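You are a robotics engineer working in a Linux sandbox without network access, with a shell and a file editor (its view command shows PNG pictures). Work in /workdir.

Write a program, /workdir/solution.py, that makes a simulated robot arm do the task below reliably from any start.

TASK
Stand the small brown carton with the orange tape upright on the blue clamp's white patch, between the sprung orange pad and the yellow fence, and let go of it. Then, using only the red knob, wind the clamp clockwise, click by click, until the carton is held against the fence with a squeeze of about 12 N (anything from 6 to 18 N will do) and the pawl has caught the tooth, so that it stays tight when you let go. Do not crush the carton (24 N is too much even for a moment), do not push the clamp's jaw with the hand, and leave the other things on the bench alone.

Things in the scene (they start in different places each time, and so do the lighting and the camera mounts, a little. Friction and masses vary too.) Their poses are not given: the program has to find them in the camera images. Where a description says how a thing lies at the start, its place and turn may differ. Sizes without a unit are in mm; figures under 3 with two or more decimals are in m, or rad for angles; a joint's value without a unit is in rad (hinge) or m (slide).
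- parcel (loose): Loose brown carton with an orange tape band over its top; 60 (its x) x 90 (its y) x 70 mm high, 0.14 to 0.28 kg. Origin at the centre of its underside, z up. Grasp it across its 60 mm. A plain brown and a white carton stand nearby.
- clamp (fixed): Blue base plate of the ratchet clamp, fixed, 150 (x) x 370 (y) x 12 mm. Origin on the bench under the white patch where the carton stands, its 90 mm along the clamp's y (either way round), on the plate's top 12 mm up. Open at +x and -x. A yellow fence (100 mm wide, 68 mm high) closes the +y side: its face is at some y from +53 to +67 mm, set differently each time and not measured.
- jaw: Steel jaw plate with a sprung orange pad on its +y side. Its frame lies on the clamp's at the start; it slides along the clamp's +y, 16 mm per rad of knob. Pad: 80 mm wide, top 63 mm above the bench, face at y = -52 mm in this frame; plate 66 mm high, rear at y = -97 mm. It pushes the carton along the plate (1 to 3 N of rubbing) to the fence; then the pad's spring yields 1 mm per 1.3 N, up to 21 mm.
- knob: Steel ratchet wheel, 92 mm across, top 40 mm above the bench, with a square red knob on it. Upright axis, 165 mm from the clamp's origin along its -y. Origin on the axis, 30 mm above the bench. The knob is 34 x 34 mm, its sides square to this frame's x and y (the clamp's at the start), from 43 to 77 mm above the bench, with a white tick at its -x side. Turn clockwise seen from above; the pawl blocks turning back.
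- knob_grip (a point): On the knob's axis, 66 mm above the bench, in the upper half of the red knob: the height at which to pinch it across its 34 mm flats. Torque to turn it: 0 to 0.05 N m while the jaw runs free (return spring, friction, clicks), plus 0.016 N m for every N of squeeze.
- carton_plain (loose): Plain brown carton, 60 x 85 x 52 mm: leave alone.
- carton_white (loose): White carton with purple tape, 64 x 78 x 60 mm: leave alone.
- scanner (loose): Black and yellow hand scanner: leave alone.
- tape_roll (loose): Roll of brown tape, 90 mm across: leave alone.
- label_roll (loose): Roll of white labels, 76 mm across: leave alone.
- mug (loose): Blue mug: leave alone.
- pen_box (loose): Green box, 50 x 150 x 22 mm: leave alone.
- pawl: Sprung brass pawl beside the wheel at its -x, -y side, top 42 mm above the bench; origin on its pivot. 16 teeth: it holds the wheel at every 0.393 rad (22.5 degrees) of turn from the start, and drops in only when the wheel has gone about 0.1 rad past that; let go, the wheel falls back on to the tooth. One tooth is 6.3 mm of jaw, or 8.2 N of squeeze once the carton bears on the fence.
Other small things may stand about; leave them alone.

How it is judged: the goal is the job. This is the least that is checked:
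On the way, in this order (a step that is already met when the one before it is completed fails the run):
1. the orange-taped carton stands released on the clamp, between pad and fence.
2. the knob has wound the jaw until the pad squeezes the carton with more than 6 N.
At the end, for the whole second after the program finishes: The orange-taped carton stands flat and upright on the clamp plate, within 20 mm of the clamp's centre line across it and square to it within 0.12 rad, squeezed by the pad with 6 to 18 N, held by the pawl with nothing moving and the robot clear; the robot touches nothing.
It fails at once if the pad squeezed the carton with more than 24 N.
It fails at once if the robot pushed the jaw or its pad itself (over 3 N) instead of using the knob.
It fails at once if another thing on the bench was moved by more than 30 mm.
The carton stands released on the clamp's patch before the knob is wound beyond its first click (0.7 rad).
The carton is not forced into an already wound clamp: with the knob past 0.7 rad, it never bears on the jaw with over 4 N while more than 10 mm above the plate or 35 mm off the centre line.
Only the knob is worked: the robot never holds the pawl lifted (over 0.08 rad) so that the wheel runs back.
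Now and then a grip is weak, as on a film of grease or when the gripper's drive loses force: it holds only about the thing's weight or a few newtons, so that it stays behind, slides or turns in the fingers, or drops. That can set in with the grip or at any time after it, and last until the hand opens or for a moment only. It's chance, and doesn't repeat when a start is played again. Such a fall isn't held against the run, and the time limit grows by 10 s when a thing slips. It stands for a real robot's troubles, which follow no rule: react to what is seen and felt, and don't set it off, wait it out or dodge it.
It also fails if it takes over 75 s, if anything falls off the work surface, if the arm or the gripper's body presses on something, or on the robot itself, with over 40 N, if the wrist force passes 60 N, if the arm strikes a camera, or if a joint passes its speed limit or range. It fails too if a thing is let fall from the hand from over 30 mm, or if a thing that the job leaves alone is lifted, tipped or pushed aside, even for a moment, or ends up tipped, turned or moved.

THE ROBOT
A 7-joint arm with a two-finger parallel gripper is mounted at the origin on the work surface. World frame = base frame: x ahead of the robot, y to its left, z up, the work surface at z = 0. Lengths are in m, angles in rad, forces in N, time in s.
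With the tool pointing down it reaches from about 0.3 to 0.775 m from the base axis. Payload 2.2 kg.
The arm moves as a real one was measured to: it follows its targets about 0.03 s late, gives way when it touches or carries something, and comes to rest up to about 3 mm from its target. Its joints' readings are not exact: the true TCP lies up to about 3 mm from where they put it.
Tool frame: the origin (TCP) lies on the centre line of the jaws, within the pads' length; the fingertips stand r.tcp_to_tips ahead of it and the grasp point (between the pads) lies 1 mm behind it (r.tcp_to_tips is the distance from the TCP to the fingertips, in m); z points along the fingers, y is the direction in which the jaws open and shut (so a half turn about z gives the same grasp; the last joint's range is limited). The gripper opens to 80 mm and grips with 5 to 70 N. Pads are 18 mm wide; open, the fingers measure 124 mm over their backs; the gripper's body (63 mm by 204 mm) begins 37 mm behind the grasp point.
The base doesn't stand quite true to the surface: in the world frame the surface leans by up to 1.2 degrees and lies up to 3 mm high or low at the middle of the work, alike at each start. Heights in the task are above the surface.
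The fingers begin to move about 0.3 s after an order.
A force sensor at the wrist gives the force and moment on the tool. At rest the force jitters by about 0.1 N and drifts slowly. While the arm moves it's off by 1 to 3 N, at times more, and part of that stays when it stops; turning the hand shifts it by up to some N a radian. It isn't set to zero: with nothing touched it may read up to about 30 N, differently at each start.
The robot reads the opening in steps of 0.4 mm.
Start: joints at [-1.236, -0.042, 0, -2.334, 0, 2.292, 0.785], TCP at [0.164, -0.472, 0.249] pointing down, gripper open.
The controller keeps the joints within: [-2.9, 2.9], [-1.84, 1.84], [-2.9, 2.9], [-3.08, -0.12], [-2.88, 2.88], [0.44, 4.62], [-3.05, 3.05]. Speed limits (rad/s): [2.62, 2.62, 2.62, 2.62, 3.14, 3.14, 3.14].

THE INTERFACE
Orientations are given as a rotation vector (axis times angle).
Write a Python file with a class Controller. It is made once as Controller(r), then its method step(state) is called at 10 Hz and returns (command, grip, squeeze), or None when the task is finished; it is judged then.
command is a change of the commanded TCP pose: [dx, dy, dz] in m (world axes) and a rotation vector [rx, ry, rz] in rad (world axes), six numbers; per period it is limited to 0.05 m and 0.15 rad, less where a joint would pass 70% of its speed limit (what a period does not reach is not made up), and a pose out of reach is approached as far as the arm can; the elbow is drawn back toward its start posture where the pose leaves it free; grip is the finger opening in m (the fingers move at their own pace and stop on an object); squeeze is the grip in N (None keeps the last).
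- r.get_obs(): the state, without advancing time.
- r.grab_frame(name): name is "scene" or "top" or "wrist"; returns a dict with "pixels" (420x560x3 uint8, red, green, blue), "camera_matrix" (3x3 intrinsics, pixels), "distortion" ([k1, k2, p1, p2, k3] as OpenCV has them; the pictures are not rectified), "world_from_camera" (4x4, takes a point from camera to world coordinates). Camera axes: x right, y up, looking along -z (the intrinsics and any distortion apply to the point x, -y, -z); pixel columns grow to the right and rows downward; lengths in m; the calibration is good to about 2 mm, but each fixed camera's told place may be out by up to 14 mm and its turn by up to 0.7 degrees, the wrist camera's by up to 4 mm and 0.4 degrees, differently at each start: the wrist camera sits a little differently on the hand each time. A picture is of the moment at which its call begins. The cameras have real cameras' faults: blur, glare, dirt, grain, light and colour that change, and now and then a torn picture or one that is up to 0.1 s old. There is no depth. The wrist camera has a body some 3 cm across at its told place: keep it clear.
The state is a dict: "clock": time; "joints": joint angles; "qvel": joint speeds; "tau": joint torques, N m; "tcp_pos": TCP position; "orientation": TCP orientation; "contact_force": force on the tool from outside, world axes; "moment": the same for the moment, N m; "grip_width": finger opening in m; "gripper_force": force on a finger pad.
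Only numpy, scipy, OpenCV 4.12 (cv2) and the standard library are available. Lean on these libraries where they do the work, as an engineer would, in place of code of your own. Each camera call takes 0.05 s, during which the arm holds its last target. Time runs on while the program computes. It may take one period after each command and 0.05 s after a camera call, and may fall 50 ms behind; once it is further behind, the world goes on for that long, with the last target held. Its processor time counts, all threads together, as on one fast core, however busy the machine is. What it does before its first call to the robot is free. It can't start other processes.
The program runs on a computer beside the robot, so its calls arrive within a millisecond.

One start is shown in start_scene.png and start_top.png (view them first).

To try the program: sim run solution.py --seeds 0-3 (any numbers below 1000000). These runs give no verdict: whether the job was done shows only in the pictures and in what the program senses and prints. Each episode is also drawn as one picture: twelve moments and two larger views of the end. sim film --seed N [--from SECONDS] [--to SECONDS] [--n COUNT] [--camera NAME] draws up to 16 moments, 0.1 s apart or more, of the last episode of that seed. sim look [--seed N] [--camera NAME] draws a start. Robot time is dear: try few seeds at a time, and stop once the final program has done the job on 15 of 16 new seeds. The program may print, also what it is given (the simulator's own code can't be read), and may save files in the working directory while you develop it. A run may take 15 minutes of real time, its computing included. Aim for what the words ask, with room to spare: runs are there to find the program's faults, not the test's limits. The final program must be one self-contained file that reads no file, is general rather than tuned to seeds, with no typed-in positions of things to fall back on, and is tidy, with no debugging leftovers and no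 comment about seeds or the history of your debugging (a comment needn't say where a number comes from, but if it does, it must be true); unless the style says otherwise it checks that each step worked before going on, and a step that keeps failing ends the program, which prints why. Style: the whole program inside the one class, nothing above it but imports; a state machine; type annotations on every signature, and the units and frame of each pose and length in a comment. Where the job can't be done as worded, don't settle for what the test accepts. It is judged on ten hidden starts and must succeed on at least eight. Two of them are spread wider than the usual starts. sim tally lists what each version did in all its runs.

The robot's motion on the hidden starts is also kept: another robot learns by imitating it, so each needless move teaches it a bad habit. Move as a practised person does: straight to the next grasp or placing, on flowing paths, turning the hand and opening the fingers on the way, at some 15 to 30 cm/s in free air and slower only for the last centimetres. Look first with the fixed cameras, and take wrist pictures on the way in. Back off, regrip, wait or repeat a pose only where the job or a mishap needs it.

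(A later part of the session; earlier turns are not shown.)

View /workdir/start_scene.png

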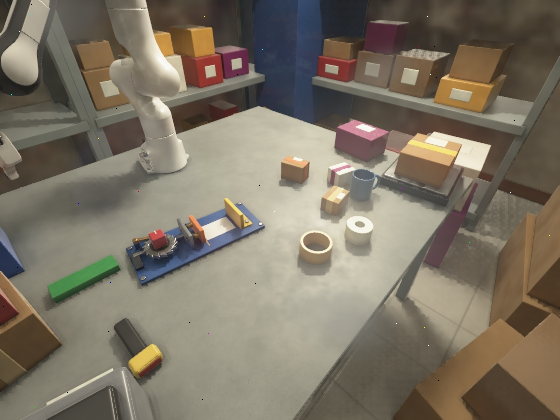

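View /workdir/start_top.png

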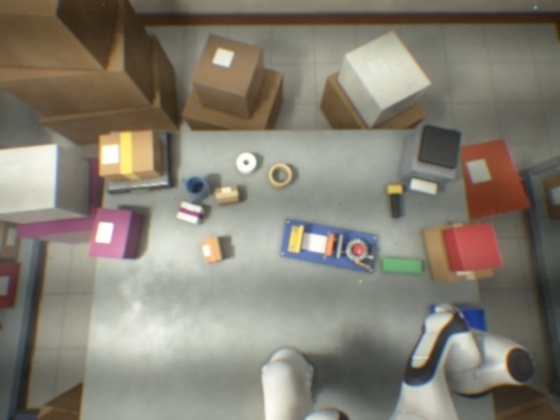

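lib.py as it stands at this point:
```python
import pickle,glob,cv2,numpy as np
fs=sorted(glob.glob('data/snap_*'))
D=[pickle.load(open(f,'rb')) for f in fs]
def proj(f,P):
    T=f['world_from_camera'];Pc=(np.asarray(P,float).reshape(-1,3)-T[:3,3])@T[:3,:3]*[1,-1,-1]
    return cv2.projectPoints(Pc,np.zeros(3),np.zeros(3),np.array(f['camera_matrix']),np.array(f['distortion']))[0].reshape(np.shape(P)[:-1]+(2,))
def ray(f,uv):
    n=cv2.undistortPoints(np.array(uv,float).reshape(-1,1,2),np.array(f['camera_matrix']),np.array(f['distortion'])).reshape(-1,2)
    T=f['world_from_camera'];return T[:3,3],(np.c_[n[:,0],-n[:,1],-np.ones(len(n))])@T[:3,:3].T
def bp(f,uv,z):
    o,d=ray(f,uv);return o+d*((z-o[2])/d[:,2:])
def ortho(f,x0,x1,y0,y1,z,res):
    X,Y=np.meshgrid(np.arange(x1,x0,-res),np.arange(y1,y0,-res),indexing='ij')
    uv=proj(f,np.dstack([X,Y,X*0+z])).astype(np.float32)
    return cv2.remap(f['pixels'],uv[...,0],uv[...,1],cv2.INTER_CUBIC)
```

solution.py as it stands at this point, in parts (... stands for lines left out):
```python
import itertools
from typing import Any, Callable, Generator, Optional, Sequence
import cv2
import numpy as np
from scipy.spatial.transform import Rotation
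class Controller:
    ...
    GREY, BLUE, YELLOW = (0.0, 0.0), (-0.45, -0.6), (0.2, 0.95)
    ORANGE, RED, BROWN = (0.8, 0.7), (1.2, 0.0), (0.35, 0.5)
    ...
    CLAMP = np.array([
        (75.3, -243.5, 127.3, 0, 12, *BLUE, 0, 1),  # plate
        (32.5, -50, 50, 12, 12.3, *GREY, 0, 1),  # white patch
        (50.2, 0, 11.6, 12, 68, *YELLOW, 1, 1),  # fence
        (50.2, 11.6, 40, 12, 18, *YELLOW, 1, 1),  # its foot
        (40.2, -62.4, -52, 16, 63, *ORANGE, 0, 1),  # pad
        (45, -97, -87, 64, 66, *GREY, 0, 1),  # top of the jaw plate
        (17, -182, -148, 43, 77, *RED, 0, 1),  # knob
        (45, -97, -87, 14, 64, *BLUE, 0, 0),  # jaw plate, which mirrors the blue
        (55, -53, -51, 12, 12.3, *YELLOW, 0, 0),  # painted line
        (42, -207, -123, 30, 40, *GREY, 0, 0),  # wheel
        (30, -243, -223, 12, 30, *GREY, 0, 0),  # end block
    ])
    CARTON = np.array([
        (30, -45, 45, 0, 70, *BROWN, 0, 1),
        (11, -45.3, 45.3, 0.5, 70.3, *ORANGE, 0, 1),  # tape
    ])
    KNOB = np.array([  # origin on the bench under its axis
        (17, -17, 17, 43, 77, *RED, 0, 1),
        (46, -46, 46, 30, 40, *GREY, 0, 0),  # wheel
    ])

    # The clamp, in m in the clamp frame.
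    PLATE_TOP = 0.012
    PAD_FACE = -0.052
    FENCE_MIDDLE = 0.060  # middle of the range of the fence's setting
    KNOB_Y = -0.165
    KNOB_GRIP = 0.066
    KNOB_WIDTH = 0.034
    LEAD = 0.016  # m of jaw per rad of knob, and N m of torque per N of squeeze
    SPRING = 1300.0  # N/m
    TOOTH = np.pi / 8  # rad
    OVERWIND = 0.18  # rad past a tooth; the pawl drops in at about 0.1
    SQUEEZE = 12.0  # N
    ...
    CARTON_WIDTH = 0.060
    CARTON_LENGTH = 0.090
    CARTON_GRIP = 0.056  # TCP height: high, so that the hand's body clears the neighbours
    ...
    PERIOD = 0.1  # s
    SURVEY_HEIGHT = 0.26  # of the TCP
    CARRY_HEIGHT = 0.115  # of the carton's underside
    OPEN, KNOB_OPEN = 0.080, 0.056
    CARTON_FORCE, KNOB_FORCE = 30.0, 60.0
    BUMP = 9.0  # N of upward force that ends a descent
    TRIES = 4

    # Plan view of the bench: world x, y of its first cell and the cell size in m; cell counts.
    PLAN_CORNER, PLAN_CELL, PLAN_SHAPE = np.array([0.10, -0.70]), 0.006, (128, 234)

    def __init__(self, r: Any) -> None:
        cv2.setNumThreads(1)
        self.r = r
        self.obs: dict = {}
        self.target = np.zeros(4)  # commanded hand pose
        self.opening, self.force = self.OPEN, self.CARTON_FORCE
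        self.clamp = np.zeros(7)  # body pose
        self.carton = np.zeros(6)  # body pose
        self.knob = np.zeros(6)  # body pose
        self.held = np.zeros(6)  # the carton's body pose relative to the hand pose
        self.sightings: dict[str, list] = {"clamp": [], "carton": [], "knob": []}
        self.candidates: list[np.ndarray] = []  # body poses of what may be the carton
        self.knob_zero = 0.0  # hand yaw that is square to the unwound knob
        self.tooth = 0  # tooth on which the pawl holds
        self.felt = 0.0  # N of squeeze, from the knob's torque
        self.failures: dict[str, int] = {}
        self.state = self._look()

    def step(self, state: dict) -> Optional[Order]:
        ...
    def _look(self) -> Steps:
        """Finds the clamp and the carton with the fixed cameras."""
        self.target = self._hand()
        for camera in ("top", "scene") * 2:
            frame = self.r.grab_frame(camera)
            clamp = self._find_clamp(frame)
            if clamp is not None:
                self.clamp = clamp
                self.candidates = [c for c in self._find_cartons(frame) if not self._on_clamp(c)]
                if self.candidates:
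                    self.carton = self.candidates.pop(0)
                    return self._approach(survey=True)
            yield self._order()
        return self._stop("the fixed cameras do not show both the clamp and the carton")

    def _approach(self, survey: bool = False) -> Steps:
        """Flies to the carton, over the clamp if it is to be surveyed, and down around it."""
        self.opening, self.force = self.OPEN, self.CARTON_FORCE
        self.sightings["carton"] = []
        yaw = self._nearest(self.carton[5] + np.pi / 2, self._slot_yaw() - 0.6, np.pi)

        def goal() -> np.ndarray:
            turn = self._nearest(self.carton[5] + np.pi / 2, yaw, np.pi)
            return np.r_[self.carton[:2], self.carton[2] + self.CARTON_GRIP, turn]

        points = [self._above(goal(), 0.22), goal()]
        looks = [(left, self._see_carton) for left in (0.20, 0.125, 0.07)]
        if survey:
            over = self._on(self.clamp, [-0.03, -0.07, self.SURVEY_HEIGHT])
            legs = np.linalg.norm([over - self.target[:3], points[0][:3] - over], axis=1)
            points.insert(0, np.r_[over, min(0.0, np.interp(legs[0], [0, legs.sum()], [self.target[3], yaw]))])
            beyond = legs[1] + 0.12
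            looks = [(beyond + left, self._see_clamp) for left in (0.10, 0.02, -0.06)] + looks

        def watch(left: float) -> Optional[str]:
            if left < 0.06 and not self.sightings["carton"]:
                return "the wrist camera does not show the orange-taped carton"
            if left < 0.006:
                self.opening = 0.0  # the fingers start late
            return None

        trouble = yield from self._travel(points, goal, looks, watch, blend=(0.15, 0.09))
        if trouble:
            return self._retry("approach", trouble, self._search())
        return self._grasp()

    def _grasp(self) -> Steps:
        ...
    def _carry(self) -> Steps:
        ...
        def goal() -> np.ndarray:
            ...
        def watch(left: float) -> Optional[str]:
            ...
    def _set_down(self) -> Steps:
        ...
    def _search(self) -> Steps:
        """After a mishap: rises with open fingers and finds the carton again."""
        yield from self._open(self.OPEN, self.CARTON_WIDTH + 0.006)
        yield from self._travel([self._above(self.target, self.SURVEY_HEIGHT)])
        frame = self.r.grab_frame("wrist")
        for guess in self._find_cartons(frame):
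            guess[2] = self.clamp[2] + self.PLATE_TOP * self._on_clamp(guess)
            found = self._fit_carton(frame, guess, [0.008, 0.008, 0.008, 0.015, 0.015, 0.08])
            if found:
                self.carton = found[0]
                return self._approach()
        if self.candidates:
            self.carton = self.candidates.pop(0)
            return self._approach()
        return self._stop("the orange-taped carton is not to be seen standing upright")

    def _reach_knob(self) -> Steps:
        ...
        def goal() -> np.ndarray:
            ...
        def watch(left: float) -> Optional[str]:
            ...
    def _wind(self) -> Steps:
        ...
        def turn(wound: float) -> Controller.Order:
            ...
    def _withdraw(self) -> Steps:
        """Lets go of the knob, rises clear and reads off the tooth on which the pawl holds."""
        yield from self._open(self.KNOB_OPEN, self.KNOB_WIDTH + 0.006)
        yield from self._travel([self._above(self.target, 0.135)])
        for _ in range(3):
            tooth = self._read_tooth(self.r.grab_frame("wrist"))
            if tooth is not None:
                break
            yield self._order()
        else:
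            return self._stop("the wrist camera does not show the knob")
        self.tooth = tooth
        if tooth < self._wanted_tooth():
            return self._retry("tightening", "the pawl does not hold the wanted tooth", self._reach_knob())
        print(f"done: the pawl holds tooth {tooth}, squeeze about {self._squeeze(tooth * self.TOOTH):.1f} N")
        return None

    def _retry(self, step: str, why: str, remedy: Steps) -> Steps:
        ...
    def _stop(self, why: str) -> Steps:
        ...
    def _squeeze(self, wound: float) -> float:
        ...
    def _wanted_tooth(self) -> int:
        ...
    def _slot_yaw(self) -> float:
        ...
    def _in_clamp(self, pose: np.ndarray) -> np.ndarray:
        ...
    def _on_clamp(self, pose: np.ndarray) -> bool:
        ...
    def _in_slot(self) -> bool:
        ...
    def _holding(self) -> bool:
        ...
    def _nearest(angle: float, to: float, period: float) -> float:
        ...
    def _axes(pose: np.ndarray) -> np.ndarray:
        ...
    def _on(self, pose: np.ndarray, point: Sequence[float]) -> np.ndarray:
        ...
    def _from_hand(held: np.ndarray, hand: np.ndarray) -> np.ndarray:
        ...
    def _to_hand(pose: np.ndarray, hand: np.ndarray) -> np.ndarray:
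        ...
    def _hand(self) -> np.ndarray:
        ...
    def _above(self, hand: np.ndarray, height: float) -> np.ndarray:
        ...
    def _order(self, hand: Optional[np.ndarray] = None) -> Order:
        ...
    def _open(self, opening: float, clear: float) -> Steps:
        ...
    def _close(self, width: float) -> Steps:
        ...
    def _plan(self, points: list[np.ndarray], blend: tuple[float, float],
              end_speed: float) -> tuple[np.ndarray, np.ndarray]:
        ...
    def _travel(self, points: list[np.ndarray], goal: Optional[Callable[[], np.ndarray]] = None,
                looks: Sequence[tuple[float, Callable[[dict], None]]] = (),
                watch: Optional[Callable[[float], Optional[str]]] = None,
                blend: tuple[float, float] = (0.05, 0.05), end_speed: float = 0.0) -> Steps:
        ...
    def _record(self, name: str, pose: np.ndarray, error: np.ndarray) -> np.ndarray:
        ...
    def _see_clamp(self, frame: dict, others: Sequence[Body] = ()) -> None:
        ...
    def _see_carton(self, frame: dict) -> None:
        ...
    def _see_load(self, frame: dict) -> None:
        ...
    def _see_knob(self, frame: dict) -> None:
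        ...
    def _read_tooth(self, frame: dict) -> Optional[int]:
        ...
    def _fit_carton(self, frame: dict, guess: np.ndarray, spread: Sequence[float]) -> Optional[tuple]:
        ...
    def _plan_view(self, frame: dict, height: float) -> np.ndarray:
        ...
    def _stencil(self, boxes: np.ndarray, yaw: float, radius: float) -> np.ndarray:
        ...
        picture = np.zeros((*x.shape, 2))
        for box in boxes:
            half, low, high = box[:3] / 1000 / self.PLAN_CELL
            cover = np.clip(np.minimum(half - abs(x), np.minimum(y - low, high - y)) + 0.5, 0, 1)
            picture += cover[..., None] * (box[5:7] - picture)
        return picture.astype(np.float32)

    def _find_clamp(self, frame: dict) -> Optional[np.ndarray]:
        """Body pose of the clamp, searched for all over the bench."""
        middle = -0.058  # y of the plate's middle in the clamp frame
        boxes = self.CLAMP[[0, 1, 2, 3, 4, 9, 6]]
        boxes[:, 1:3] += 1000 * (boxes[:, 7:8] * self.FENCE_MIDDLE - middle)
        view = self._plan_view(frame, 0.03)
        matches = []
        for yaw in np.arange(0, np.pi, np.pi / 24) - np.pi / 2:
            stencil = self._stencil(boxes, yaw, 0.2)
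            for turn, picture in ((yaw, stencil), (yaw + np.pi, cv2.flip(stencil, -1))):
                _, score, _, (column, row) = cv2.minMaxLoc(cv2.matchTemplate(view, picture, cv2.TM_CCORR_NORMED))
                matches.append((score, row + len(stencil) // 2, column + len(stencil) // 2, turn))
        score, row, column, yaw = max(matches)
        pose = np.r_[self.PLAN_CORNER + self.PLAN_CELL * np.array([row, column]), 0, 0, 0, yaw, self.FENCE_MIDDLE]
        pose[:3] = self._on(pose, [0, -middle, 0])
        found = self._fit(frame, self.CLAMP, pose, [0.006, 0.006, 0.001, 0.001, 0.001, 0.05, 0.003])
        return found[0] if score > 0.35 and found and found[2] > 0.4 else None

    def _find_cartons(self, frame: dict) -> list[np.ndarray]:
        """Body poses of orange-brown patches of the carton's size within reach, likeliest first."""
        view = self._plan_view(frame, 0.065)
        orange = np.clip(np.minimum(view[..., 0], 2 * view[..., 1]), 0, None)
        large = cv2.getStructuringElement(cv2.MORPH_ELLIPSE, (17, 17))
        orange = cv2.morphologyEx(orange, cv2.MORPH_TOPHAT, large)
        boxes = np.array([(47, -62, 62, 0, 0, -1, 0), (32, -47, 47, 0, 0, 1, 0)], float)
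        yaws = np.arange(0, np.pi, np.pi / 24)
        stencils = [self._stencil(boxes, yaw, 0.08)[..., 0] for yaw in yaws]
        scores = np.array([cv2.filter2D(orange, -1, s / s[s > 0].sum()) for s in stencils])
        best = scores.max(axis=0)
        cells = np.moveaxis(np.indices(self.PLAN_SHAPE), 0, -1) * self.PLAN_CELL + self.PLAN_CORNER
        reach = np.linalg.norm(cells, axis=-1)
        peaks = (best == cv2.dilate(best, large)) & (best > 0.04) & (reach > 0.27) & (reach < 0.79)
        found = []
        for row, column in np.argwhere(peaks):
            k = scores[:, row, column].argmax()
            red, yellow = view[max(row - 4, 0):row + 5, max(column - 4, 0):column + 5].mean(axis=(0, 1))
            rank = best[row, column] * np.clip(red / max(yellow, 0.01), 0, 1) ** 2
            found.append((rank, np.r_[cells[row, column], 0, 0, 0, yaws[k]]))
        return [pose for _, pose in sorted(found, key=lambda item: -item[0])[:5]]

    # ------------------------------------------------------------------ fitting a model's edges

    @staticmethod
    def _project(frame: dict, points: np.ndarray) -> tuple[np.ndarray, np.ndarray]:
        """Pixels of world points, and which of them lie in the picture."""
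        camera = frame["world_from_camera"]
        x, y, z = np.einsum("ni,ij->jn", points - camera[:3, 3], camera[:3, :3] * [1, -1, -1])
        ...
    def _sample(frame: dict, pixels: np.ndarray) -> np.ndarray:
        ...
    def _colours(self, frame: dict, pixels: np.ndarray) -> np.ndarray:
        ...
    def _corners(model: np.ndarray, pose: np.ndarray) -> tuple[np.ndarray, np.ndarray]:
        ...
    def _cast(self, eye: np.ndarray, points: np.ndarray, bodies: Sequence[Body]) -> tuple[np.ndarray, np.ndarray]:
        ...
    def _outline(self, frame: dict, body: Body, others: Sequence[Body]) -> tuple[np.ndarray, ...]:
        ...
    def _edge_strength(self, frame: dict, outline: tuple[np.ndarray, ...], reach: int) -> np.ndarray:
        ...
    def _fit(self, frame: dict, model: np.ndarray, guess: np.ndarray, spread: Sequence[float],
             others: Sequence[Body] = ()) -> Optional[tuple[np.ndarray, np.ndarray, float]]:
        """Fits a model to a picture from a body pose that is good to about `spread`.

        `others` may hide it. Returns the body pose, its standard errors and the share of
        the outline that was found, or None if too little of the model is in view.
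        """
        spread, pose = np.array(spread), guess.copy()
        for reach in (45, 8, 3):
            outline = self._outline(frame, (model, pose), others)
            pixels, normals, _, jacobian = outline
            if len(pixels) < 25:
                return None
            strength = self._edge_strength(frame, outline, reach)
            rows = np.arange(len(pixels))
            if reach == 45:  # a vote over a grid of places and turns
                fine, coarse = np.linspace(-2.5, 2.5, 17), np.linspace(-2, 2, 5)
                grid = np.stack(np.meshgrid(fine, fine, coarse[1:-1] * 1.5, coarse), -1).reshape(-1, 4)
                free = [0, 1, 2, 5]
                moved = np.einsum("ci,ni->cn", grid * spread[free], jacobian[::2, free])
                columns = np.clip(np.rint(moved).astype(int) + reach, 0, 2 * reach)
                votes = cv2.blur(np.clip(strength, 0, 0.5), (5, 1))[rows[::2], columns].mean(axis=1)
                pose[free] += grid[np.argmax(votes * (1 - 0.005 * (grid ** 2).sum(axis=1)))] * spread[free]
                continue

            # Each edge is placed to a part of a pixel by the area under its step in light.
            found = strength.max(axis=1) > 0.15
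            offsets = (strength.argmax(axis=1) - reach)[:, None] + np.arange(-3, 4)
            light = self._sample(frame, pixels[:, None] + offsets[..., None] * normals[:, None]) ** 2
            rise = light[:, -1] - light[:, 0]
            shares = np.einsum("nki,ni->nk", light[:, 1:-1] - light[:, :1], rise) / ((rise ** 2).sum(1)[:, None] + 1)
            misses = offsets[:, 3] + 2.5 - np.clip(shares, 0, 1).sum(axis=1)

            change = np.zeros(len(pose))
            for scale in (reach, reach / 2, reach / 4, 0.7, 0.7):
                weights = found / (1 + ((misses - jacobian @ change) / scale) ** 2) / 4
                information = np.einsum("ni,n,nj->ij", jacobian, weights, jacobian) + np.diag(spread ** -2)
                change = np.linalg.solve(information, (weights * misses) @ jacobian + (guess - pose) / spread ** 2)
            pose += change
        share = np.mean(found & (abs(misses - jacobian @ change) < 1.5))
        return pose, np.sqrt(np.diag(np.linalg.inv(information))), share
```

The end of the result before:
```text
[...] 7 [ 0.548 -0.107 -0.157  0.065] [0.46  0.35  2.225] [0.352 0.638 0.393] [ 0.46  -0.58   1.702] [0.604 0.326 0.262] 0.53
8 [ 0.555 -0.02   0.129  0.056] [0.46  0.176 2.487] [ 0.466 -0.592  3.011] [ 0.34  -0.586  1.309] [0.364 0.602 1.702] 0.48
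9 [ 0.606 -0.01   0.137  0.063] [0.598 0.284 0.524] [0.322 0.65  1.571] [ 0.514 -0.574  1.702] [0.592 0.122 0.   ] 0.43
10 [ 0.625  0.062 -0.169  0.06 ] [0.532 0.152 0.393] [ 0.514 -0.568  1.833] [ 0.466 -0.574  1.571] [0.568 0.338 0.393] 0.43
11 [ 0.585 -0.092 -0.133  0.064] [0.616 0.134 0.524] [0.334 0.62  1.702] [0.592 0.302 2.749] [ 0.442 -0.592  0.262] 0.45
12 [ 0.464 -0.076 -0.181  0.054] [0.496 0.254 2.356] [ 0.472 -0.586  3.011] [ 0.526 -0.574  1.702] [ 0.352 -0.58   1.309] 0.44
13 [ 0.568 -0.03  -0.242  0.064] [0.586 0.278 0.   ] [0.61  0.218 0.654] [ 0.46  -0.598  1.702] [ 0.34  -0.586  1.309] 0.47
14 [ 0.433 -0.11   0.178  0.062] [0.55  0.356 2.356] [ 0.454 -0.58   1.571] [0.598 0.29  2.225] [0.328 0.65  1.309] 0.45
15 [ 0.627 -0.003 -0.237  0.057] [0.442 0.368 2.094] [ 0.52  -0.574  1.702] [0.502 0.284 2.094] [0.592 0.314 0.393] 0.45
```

```bash
cd /workdir; cat > z2.py <<'E'
from lib import *
from solution import Controller
c=Controller(None);ims=[]
for i in (0,9,13,11):
    f=D[i]['f']['top'][0];v=c._plan_view(f,.065)
    o=ortho(f,.1,.1+128*.006,-.7,-.7+234*.006,.065,.003)[::-1,::-1,::-1][:256,:468]
    ims.append(np.hstack([o]+[cv2.cvtColor(cv2.resize(np.clip(128+v[...,k]*250,0,255).astype(np.uint8),None,fx=2,fy=2),cv2.COLOR_GRAY2BGR) for k in(0,1)]))
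cv2.imwrite('z.png',np.vstack(ims))
E
python3 z2.py
```

View /workdir/z.png

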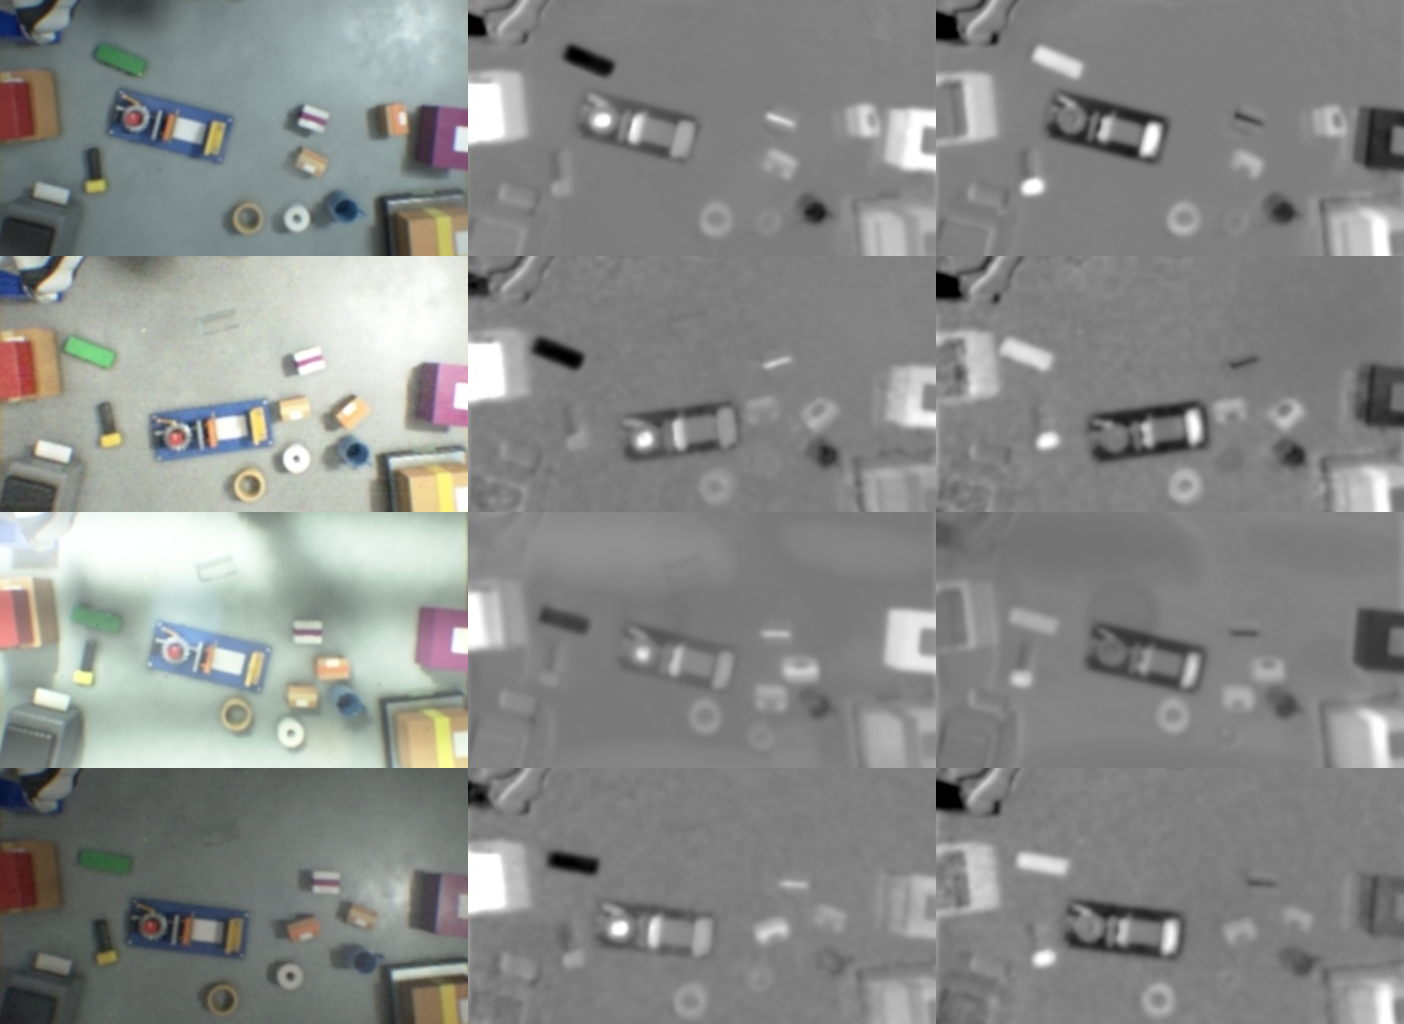

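```bash
cd /workdir; python3 - <<'E'
s=open('solution.py').read()
def rep(a,b):
    global s
    assert s.count(a)==1,a
    s=s.replace(a,b)
rep('''        orange = np.clip(np.minimum(view[..., 0], 2 * view[..., 1]), 0, None)
        large = cv2.getStructuringElement(cv2.MORPH_ELLIPSE, (17, 17))
        orange = cv2.morphologyEx(orange, cv2.MORPH_TOPHAT, large)
''','''        large = cv2.getStructuringElement(cv2.MORPH_ELLIPSE, (17, 17))
        big_things = cv2.dilate(cv2.erode(np.maximum(view[..., 0], 0), large), np.ones((23, 23)))
        orange = np.maximum(np.minimum(view[..., 0], 2 * view[..., 1]) - 1.5 * big_things, 0)
''')
rep('''        view = self._plan_view(frame, 0.03)
''','''        view = cv2.pyrDown(self._plan_view(frame, 0.03))
''')
rep("stencil = self._stencil(boxes, yaw, 0.2)","stencil = self._stencil(boxes / [2, 2, 2, 1, 1, 1, 1, 1, 1], yaw, 0.105)")
rep("self.PLAN_CORNER + self.PLAN_CELL * np.array([row, column]), 0","self.PLAN_CORNER + 2 * self.PLAN_CELL * np.array([row, column]), 0")
rep("found = strength.max(axis=1) > 0.15","found = strength.max(axis=1) > max(0.06, 0.25 * np.median(strength.max(axis=1)))")
rep("        return [pose for _, pose in sorted(found, key=lambda item: -item[0])[:5]]","        self.dbg=sorted([(round(a,3),*p[:2].round(2)) for a,p in found if not self._on_clamp(p)])[::-1][:3]\n        return [pose for _, pose in sorted(found, key=lambda item: -item[0])]")
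rep("        return found[0] if score","        self.d2=score,found[2]\n        return found[0] if score")
open('solution.py','w').write(s)
E
cat > z1.py <<'E'
from lib import *
from solution import Controller
import time
np.set_printoptions(precision=3,suppress=True,linewidth=200)
c=Controller(None)
for cam in('top','scene'):
 for i,d in enumerate(D):
    f=d['f'][cam][0];t=time.process_time();cl=c._find_clamp(f)
    if cl is None:print(i,'none',c.d2);continue
    c.clamp=cl;c._find_cartons(f);print(i,cl[[0,1,5]],np.array(c.d2),*np.array(c.dbg),round(time.process_time()-t,2))
E
python3 z1.py
```

```text
0 [ 0.498 -0.139 -0.254] [0.628 0.87 ] [0.099 0.46  0.49 ] [0.096 0.59  0.24 ] [ 0.072  0.17  -0.57 ] 0.4
1 [0.436 0.086 0.227] [0.8   0.854] [0.186 0.52  0.29 ] [0.032 0.48  0.44 ] [ 0.    0.11 -0.53] 0.35
2 [ 0.578 -0.077 -0.211] [0.689 0.81 ] [0.215 0.53  0.15 ] [ 0.073  0.1   -0.55 ] [0.045 0.52  0.36 ] 0.34
3 [ 0.624 -0.048 -0.114] [0.778 0.852] [0.171 0.33  0.36 ] [ 0.062  0.11  -0.56 ] [0.04 0.6  0.22] 0.33
4 [ 0.621 -0.091 -0.22 ] [0.749 0.831] [0.226 0.5   0.36 ] [0.056 0.42  0.28 ] [ 0.029  0.17  -0.56 ] 0.34
5 [ 0.489 -0.071  0.042] [0.717 0.826] [0.215 0.46  0.23 ] [ 0.075  0.11  -0.57 ] [ 0.042  0.16  -0.6  ] 0.35
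6 [ 0.465 -0.067 -0.051] [0.689 0.783] [0.223 0.59  0.15 ] [ 0.083  0.12  -0.58 ] [0.041 0.53  0.37 ] 0.34
7 [ 0.554 -0.116 -0.129] [0.673 0.826] [0.172 0.45  0.33 ] [ 0.07  0.11 -0.56] [0.022 0.57  0.4  ] 0.34
8 [ 0.534 -0.019  0.138] [0.738 0.874] [0.292 0.43  0.19 ] [0.072 0.51  0.36 ] [ 0.049  0.16  -0.59 ] 0.34
9 [ 0.627 -0.009  0.133] [0.743 0.838] [ 0.056  0.11  -0.53 ] [ 0.055  0.16  -0.56 ] [0.042 0.57  0.36 ] 0.34
10 [ 0.619  0.054 -0.18 ] [0.705 0.849] [0.215 0.48  0.17 ] [ 0.074  0.11  -0.54 ] [0.035 0.52  0.39 ] 0.34
11 [ 0.599 -0.084 -0.122] [0.659 0.834] [0.18 0.59 0.21] [0.088 0.55  0.39 ] [ 0.052  0.17  -0.56 ] 0.33
12 [ 0.447 -0.062 -0.169] [0.708 0.823] [0.213 0.48  0.28 ] [0.093 0.63  0.25 ] [ 0.054  0.15  -0.56 ] 0.36
13 [ 0.557 -0.019 -0.233] [0.738 0.859] [0.148 0.57  0.3  ] [0.057 0.65  0.21 ] 0.35
14 [ 0.436 -0.104  0.187] [0.619 0.856] [0.184 0.56  0.35 ] [ 0.056  0.11  -0.56 ] [0.041 0.49  0.45 ] 0.35
15 [ 0.624  0.007 -0.243] [0.689 0.75 ] [0.183 0.43  0.38 ] [0.077 0.54  0.4  ] [ 0.052  0.15  -0.57 ] 0.36
0 [ 0.477 -0.138 -0.255] [0.476 0.737] [ 0.161  0.38  -0.59 ] [ 0.109  0.5   -0.59 ] [0.101 0.62  0.19 ] 0.35
1 none (0.40239256620407104, np.float64(0.15759312320916904))
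2 [ 0.563 -0.072 -0.207] [0.525 0.8  ] [0.227 0.57  0.1  ] [ 0.1   0.32 -0.58] [0.064 0.56  0.29 ] 0.33
3 [ 0.628 -0.051 -0.099] [0.499 0.712] [0.235 0.39  0.28 ] [ 0.159  0.42  -0.59 ] [0.043 0.3   0.61 ] 0.33
4 [ 0.619 -0.089 -0.218] [0.59  0.763] [0.246 0.54  0.3  ] [ 0.13  0.45 -0.59] [ 0.121  0.5   -0.58 ] 0.33
5 [ 0.493 -0.064  0.037] [0.454 0.81 ] [0.171 0.51  0.16 ] [ 0.1   0.34 -0.59] [0.065 0.59  0.31 ] 0.34
6 [ 0.471 -0.063 -0.063] [0.537 0.816] [0.155 0.63  0.12 ] [ 0.098  0.44  -0.59 ] [ 0.078  0.36  -0.58 ] 0.34
7 [ 0.547 -0.106 -0.16 ] [0.477 0.763] [0.15 0.46 0.35] [ 0.042  0.46  -0.58 ] [0.041 0.6   0.33 ] 0.39
8 [ 0.555 -0.019  0.127] [0.43  0.769] [0.15 0.46 0.18] [ 0.136  0.45  -0.59 ] [ 0.125  0.34  -0.59 ] 0.38
9 [ 0.606 -0.011  0.135] [0.482 0.693] [0.273 0.6   0.28 ] [ 0.09  0.51 -0.57] [0.073 0.59  0.12 ] 0.42
10 [ 0.625  0.062 -0.169] [0.421 0.746] [0.144 0.53  0.15 ] [ 0.113  0.51  -0.57 ] [ 0.105  0.47  -0.57 ] 0.42
11 [ 0.585 -0.092 -0.137] [0.518 0.762] [0.247 0.62  0.13 ] [0.134 0.59  0.3  ] [ 0.103  0.35  -0.59 ] 0.43
12 [ 0.464 -0.076 -0.184] [0.463 0.803] [ 0.119  0.47  -0.59 ] [ 0.108  0.53  -0.57 ] [ 0.103  0.35  -0.58 ] 0.46
13 [ 0.568 -0.03  -0.24 ] [0.538 0.753] [0.214 0.59  0.28 ] [ 0.134  0.46  -0.6  ] [ 0.117  0.34  -0.59 ] 0.45
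14 [ 0.433 -0.11   0.178] [0.435 0.939] [0.143 0.55  0.36 ] [ 0.117  0.45  -0.58 ] [0.071 0.6   0.29 ] 0.42
15 [ 0.627 -0.003 -0.234] [0.474 0.865] [0.197 0.45  0.36 ] [ 0.156  0.52  -0.57 ] [0.107 0.5   0.28 ] 0.41
```

```bash
cd /workdir; python3 - <<'E'
s=open('solution.py').read()
a=s.index("    def _find_cartons");b=s.index("    # ------------------------------------------------------------------ fitting")
s=s[:a]+'''    def _find_cartons(self, frames: Sequence[dict]) -> list[np.ndarray]:
        """Body poses of orange-brown patches of the carton's size within reach, likeliest first.

        The first picture places them; all the pictures say how like the tape's orange they are.
        """
        views = [self._plan_view(frame, 0.065) for frame in frames]
        red, yellow = np.moveaxis(views[0], -1, 0)
        large = cv2.getStructuringElement(cv2.MORPH_ELLIPSE, (17, 17))
        big_things = cv2.dilate(cv2.erode(np.hypot(red, yellow), large), np.ones((21, 21)))
        warm = np.maximum(np.minimum(red, 2 * yellow), 0)
        scores = np.array([cv2.filter2D(warm, -1, stencil) for stencil in self.carton_stencils])
        best = scores.max(axis=0)
        cells = np.moveaxis(np.indices(self.PLAN_SHAPE), 0, -1) * self.PLAN_CELL + self.PLAN_CORNER
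        reach = np.linalg.norm(cells, axis=-1)
        peaks = (best == cv2.dilate(best, large)) & (best > 0.03 + 0.5 * big_things) & (abs(reach - 0.53) < 0.26)
        rank = np.sqrt(np.maximum(best, 0))
        for view in views:
            red, yellow = np.moveaxis(cv2.blur(view, (3, 3)), -1, 0)
            orange = np.maximum(np.minimum(red - 0.4 * yellow, yellow), 0)
            rank *= 0.03 + cv2.dilate(cv2.blur(orange, (5, 5)), np.ones((7, 7)))
        spots = sorted(map(tuple, np.argwhere(peaks)), key=lambda spot: -rank[spot])
        self.dbg=[(rank[p]*100,*cells[p]) for p in spots if not self._on_clamp(np.r_[cells[p],0])][:3]
        return [np.r_[cells[spot], 0, 0, 0, self.YAWS[scores[:, spot[0], spot[1]].argmax()]] for spot in spots]

'''+s[b:]
def rep(a,b):
    global s
    assert s.count(a)==1,a
    s=s.replace(a,b)
a=s.index("        middle = -0.058");b=s.index("        score, row, column, yaw = max")
s=s[:a]+'''        view = cv2.pyrDown(self._plan_view(frame, 0.03))
        matches = []
        for yaw, stencil in zip(self.YAWS, self.clamp_stencils):
            for turn, picture in ((yaw, stencil), (yaw - np.pi, cv2.flip(stencil, -1))):
                _, score, _, (column, row) = cv2.minMaxLoc(cv2.matchTemplate(view, picture, cv2.TM_CCORR_NORMED))
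                matches.append((score, row + len(stencil) // 2, column + len(stencil) // 2, turn))
'''+s[b:]
rep("[0, -middle, 0]","[0, -self.PLATE_MIDDLE, 0]")
rep("    PLATE_TOP = 0.012\n","    PLATE_TOP = 0.012\n    PLATE_MIDDLE = -0.058\n")
rep("(128, 234)\n","(128, 234)\n    YAWS = np.arange(0, np.pi, np.pi / 24)  # rad, turns at which things are searched for\n")
rep("        self.state = self._look()\n",'''        self.clamp_stencils, self.carton_stencils = self._stencils()
        self.state = self._look()
''')
rep("        self.opening, self.force = self.OPEN, self.CARTON_FORCE\n        self.clamp =","        self.velocity = np.zeros(4)  # its rate of change\n        self.opening, self.force = self.OPEN, self.CARTON_FORCE\n        self.clamp =")
rep("    def _find_clamp(",'''    def _stencils(self) -> tuple[list[np.ndarray], list[np.ndarray]]:
        """At each of YAWS: the clamp about its plate's middle at half scale, and the carton in a bare rim."""
        clamp = self.CLAMP[[0, 1, 2, 3, 4, 9, 6]]
        clamp[:, 1:3] += 1000 * (clamp[:, 7:8] * self.FENCE_MIDDLE - self.PLATE_MIDDLE)
        clamp[:, :3] /= 2
        carton = np.array([(47, -62, 62, 0, 0, -1, 0), (32, -47, 47, 0, 0, 1, 0)], float)
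        cartons = [self._stencil(carton, yaw, 0.08)[..., 0] for yaw in self.YAWS]
        return [self._stencil(clamp, yaw, 0.105) for yaw in self.YAWS], [c / c[c > 0].sum() for c in cartons]

    def _find_clamp(''')
a=s.index('        for camera in ("top", "scene") * 2');b=s.index("            yield self._order()\n        return self._stop(\"the fixed")
s=s[:a]+'''        for cameras in [("top", "scene")] * 3 + [("scene", "top")] * 2:
            frames = [self.r.grab_frame(camera) for camera in cameras]
            clamp = self._find_clamp(frames[0])
            if clamp is not None:
                self.clamp = clamp
                self.candidates = [c for c in self._find_cartons(frames) if not self._on_clamp(c)][:2]
                if self.candidates:
                    self.carton = self.candidates.pop(0)
                    return self._approach(survey=True)
'''+s[b:]
rep("self._find_cartons(frame):","self._find_cartons([frame])[:4]:")
open('solution.py','w').write(s)
E
sed -i "s/c._find_cartons(f)/c._find_cartons([f,d['f']['scene' if cam=='top' else 'top'][0]])/" z1.py; python3 z1.py
```

```text
0 [ 0.498 -0.139 -0.254] [0.628 0.87 ] [1.963 0.46  0.494] [0.417 0.586 0.236] [0.205 0.778 0.038] 0.44
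1 [0.436 0.086 0.227] [0.8   0.854] [2.216 0.52  0.29 ] [0.222 0.478 0.44 ] [0.112 0.784 0.002] 0.36
2 [ 0.578 -0.077 -0.211] [0.689 0.81 ] [3.012 0.526 0.146] [0.254 0.52  0.368] [ 0.1    0.178 -0.586] 0.33
3 [ 0.624 -0.048 -0.114] [0.778 0.852] [1.786 0.328 0.368] [0.208 0.598 0.224] [ 0.079  0.112 -0.562] 0.35
4 [ 0.621 -0.091 -0.22 ] [0.749 0.831] [4.933 0.496 0.356] [0.476 0.424 0.278] [ 0.07   0.166 -0.556] 0.36
5 [ 0.489 -0.071  0.042] [0.717 0.826] [2.647 0.46  0.23 ] [0.25  0.526 0.392] [ 0.102  0.112 -0.574] 0.35
6 [ 0.465 -0.067 -0.051] [0.689 0.783] [1.56  0.586 0.146] [0.213 0.532 0.374] [ 0.188  0.742 -0.052] 0.35
7 [ 0.554 -0.116 -0.129] [0.673 0.826] [2.437 0.454 0.332] [0.171 0.568 0.398] [ 0.125  0.622 -0.478] 0.35
8 [ 0.534 -0.019  0.138] [0.738 0.874] [3.953 0.43  0.194] [0.439 0.514 0.362] [ 0.085  0.16  -0.586] 0.36
9 [ 0.627 -0.009  0.133] [0.743 0.838] [0.288 0.58  0.362] [0.091 0.556 0.182] [ 0.078  0.16  -0.562] 0.36
10 [ 0.619  0.054 -0.18 ] [0.705 0.849] [2.532 0.484 0.17 ] [0.294 0.52  0.392] [0.158 0.742 0.002] 0.36
11 [ 0.599 -0.084 -0.122] [0.659 0.834] [1.286 0.586 0.206] [0.244 0.55  0.386] [ 0.202  0.766 -0.028] 0.37
12 [ 0.447 -0.062 -0.169] [0.708 0.823] [2.932 0.478 0.284] [0.652 0.628 0.254] [0.193 0.772 0.032] 0.37
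13 [ 0.557 -0.019 -0.233] [0.738 0.859] [2.604 0.574 0.296] [0.922 0.652 0.206] 0.37
14 [ 0.436 -0.104  0.187] [0.619 0.856] [2.89  0.562 0.35 ] [0.273 0.49  0.446] [ 0.065  0.112 -0.562] 0.36
15 [ 0.624  0.007 -0.243] [0.689 0.75 ] [3.03  0.43  0.386] [0.599 0.538 0.398] [ 0.074  0.154 -0.568] 0.37
0 [ 0.477 -0.138 -0.255] [0.476 0.737] [ 2.52   0.436 -0.592] [ 2.194  0.502 -0.58 ] [ 2.162  0.34  -0.586] 0.35
1 none (0.40239256620407104, np.float64(0.15759312320916904))
2 [ 0.563 -0.072 -0.207] [0.525 0.8  ] [2.938 0.568 0.104] [ 0.868  0.322 -0.58 ] [0.179 0.562 0.29 ] 0.34
3 [ 0.628 -0.051 -0.099] [0.499 0.712] [ 2.081  0.424 -0.586] [ 1.056  0.514 -0.586] [0.902 0.394 0.278] 0.34
4 [ 0.619 -0.089 -0.218] [0.59  0.763] [2.911 0.538 0.296] [ 1.861  0.448 -0.592] [ 1.56   0.334 -0.58 ] 0.34
5 [ 0.493 -0.064  0.037] [0.454 0.81 ] [0.903 0.508 0.158] [ 0.722  0.34  -0.586] [ 0.201  0.778 -0.022] 0.34
6 [ 0.471 -0.063 -0.063] [0.537 0.816] [2.384 0.64  0.116] [ 1.536  0.436 -0.592] [ 0.411  0.358 -0.58 ] 0.34
7 [ 0.547 -0.106 -0.16 ] [0.477 0.763] [2.441 0.46  0.35 ] [ 0.892  0.46  -0.58 ] [ 0.619  0.508 -0.574] 0.33
8 [ 0.555 -0.019  0.127] [0.43  0.769] [2.782 0.46  0.176] [ 2.433  0.466 -0.592] [ 1.01   0.34  -0.586] 0.32
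9 [ 0.606 -0.011  0.135] [0.482 0.693] [ 1.48   0.514 -0.574] [1.032 0.598 0.284] [0.286 0.592 0.122] 0.33
10 [ 0.625  0.062 -0.169] [0.421 0.746] [2.35  0.532 0.152] [ 1.82   0.466 -0.574] [ 1.324  0.514 -0.568] 0.32
11 [ 0.585 -0.092 -0.137] [0.518 0.762] [ 1.295  0.34  -0.586] [0.723 0.616 0.134] [0.224 0.592 0.302] 0.34
12 [ 0.464 -0.076 -0.184] [0.463 0.803] [2.686 0.502 0.248] [ 1.976  0.472 -0.586] [ 1.646  0.352 -0.58 ] 0.34
13 [ 0.568 -0.03  -0.24 ] [0.538 0.753] [3.197 0.586 0.278] [ 1.179  0.46  -0.598] [ 0.893  0.34  -0.586] 0.33
14 [ 0.433 -0.11   0.178] [0.435 0.939] [2.685 0.55  0.356] [ 1.77   0.454 -0.58 ] [0.401 0.598 0.29 ] 0.33
15 [ 0.627 -0.003 -0.234] [0.474 0.865] [3.219 0.448 0.362] [ 1.547  0.52  -0.574] [0.193 0.496 0.284] 0.33
```

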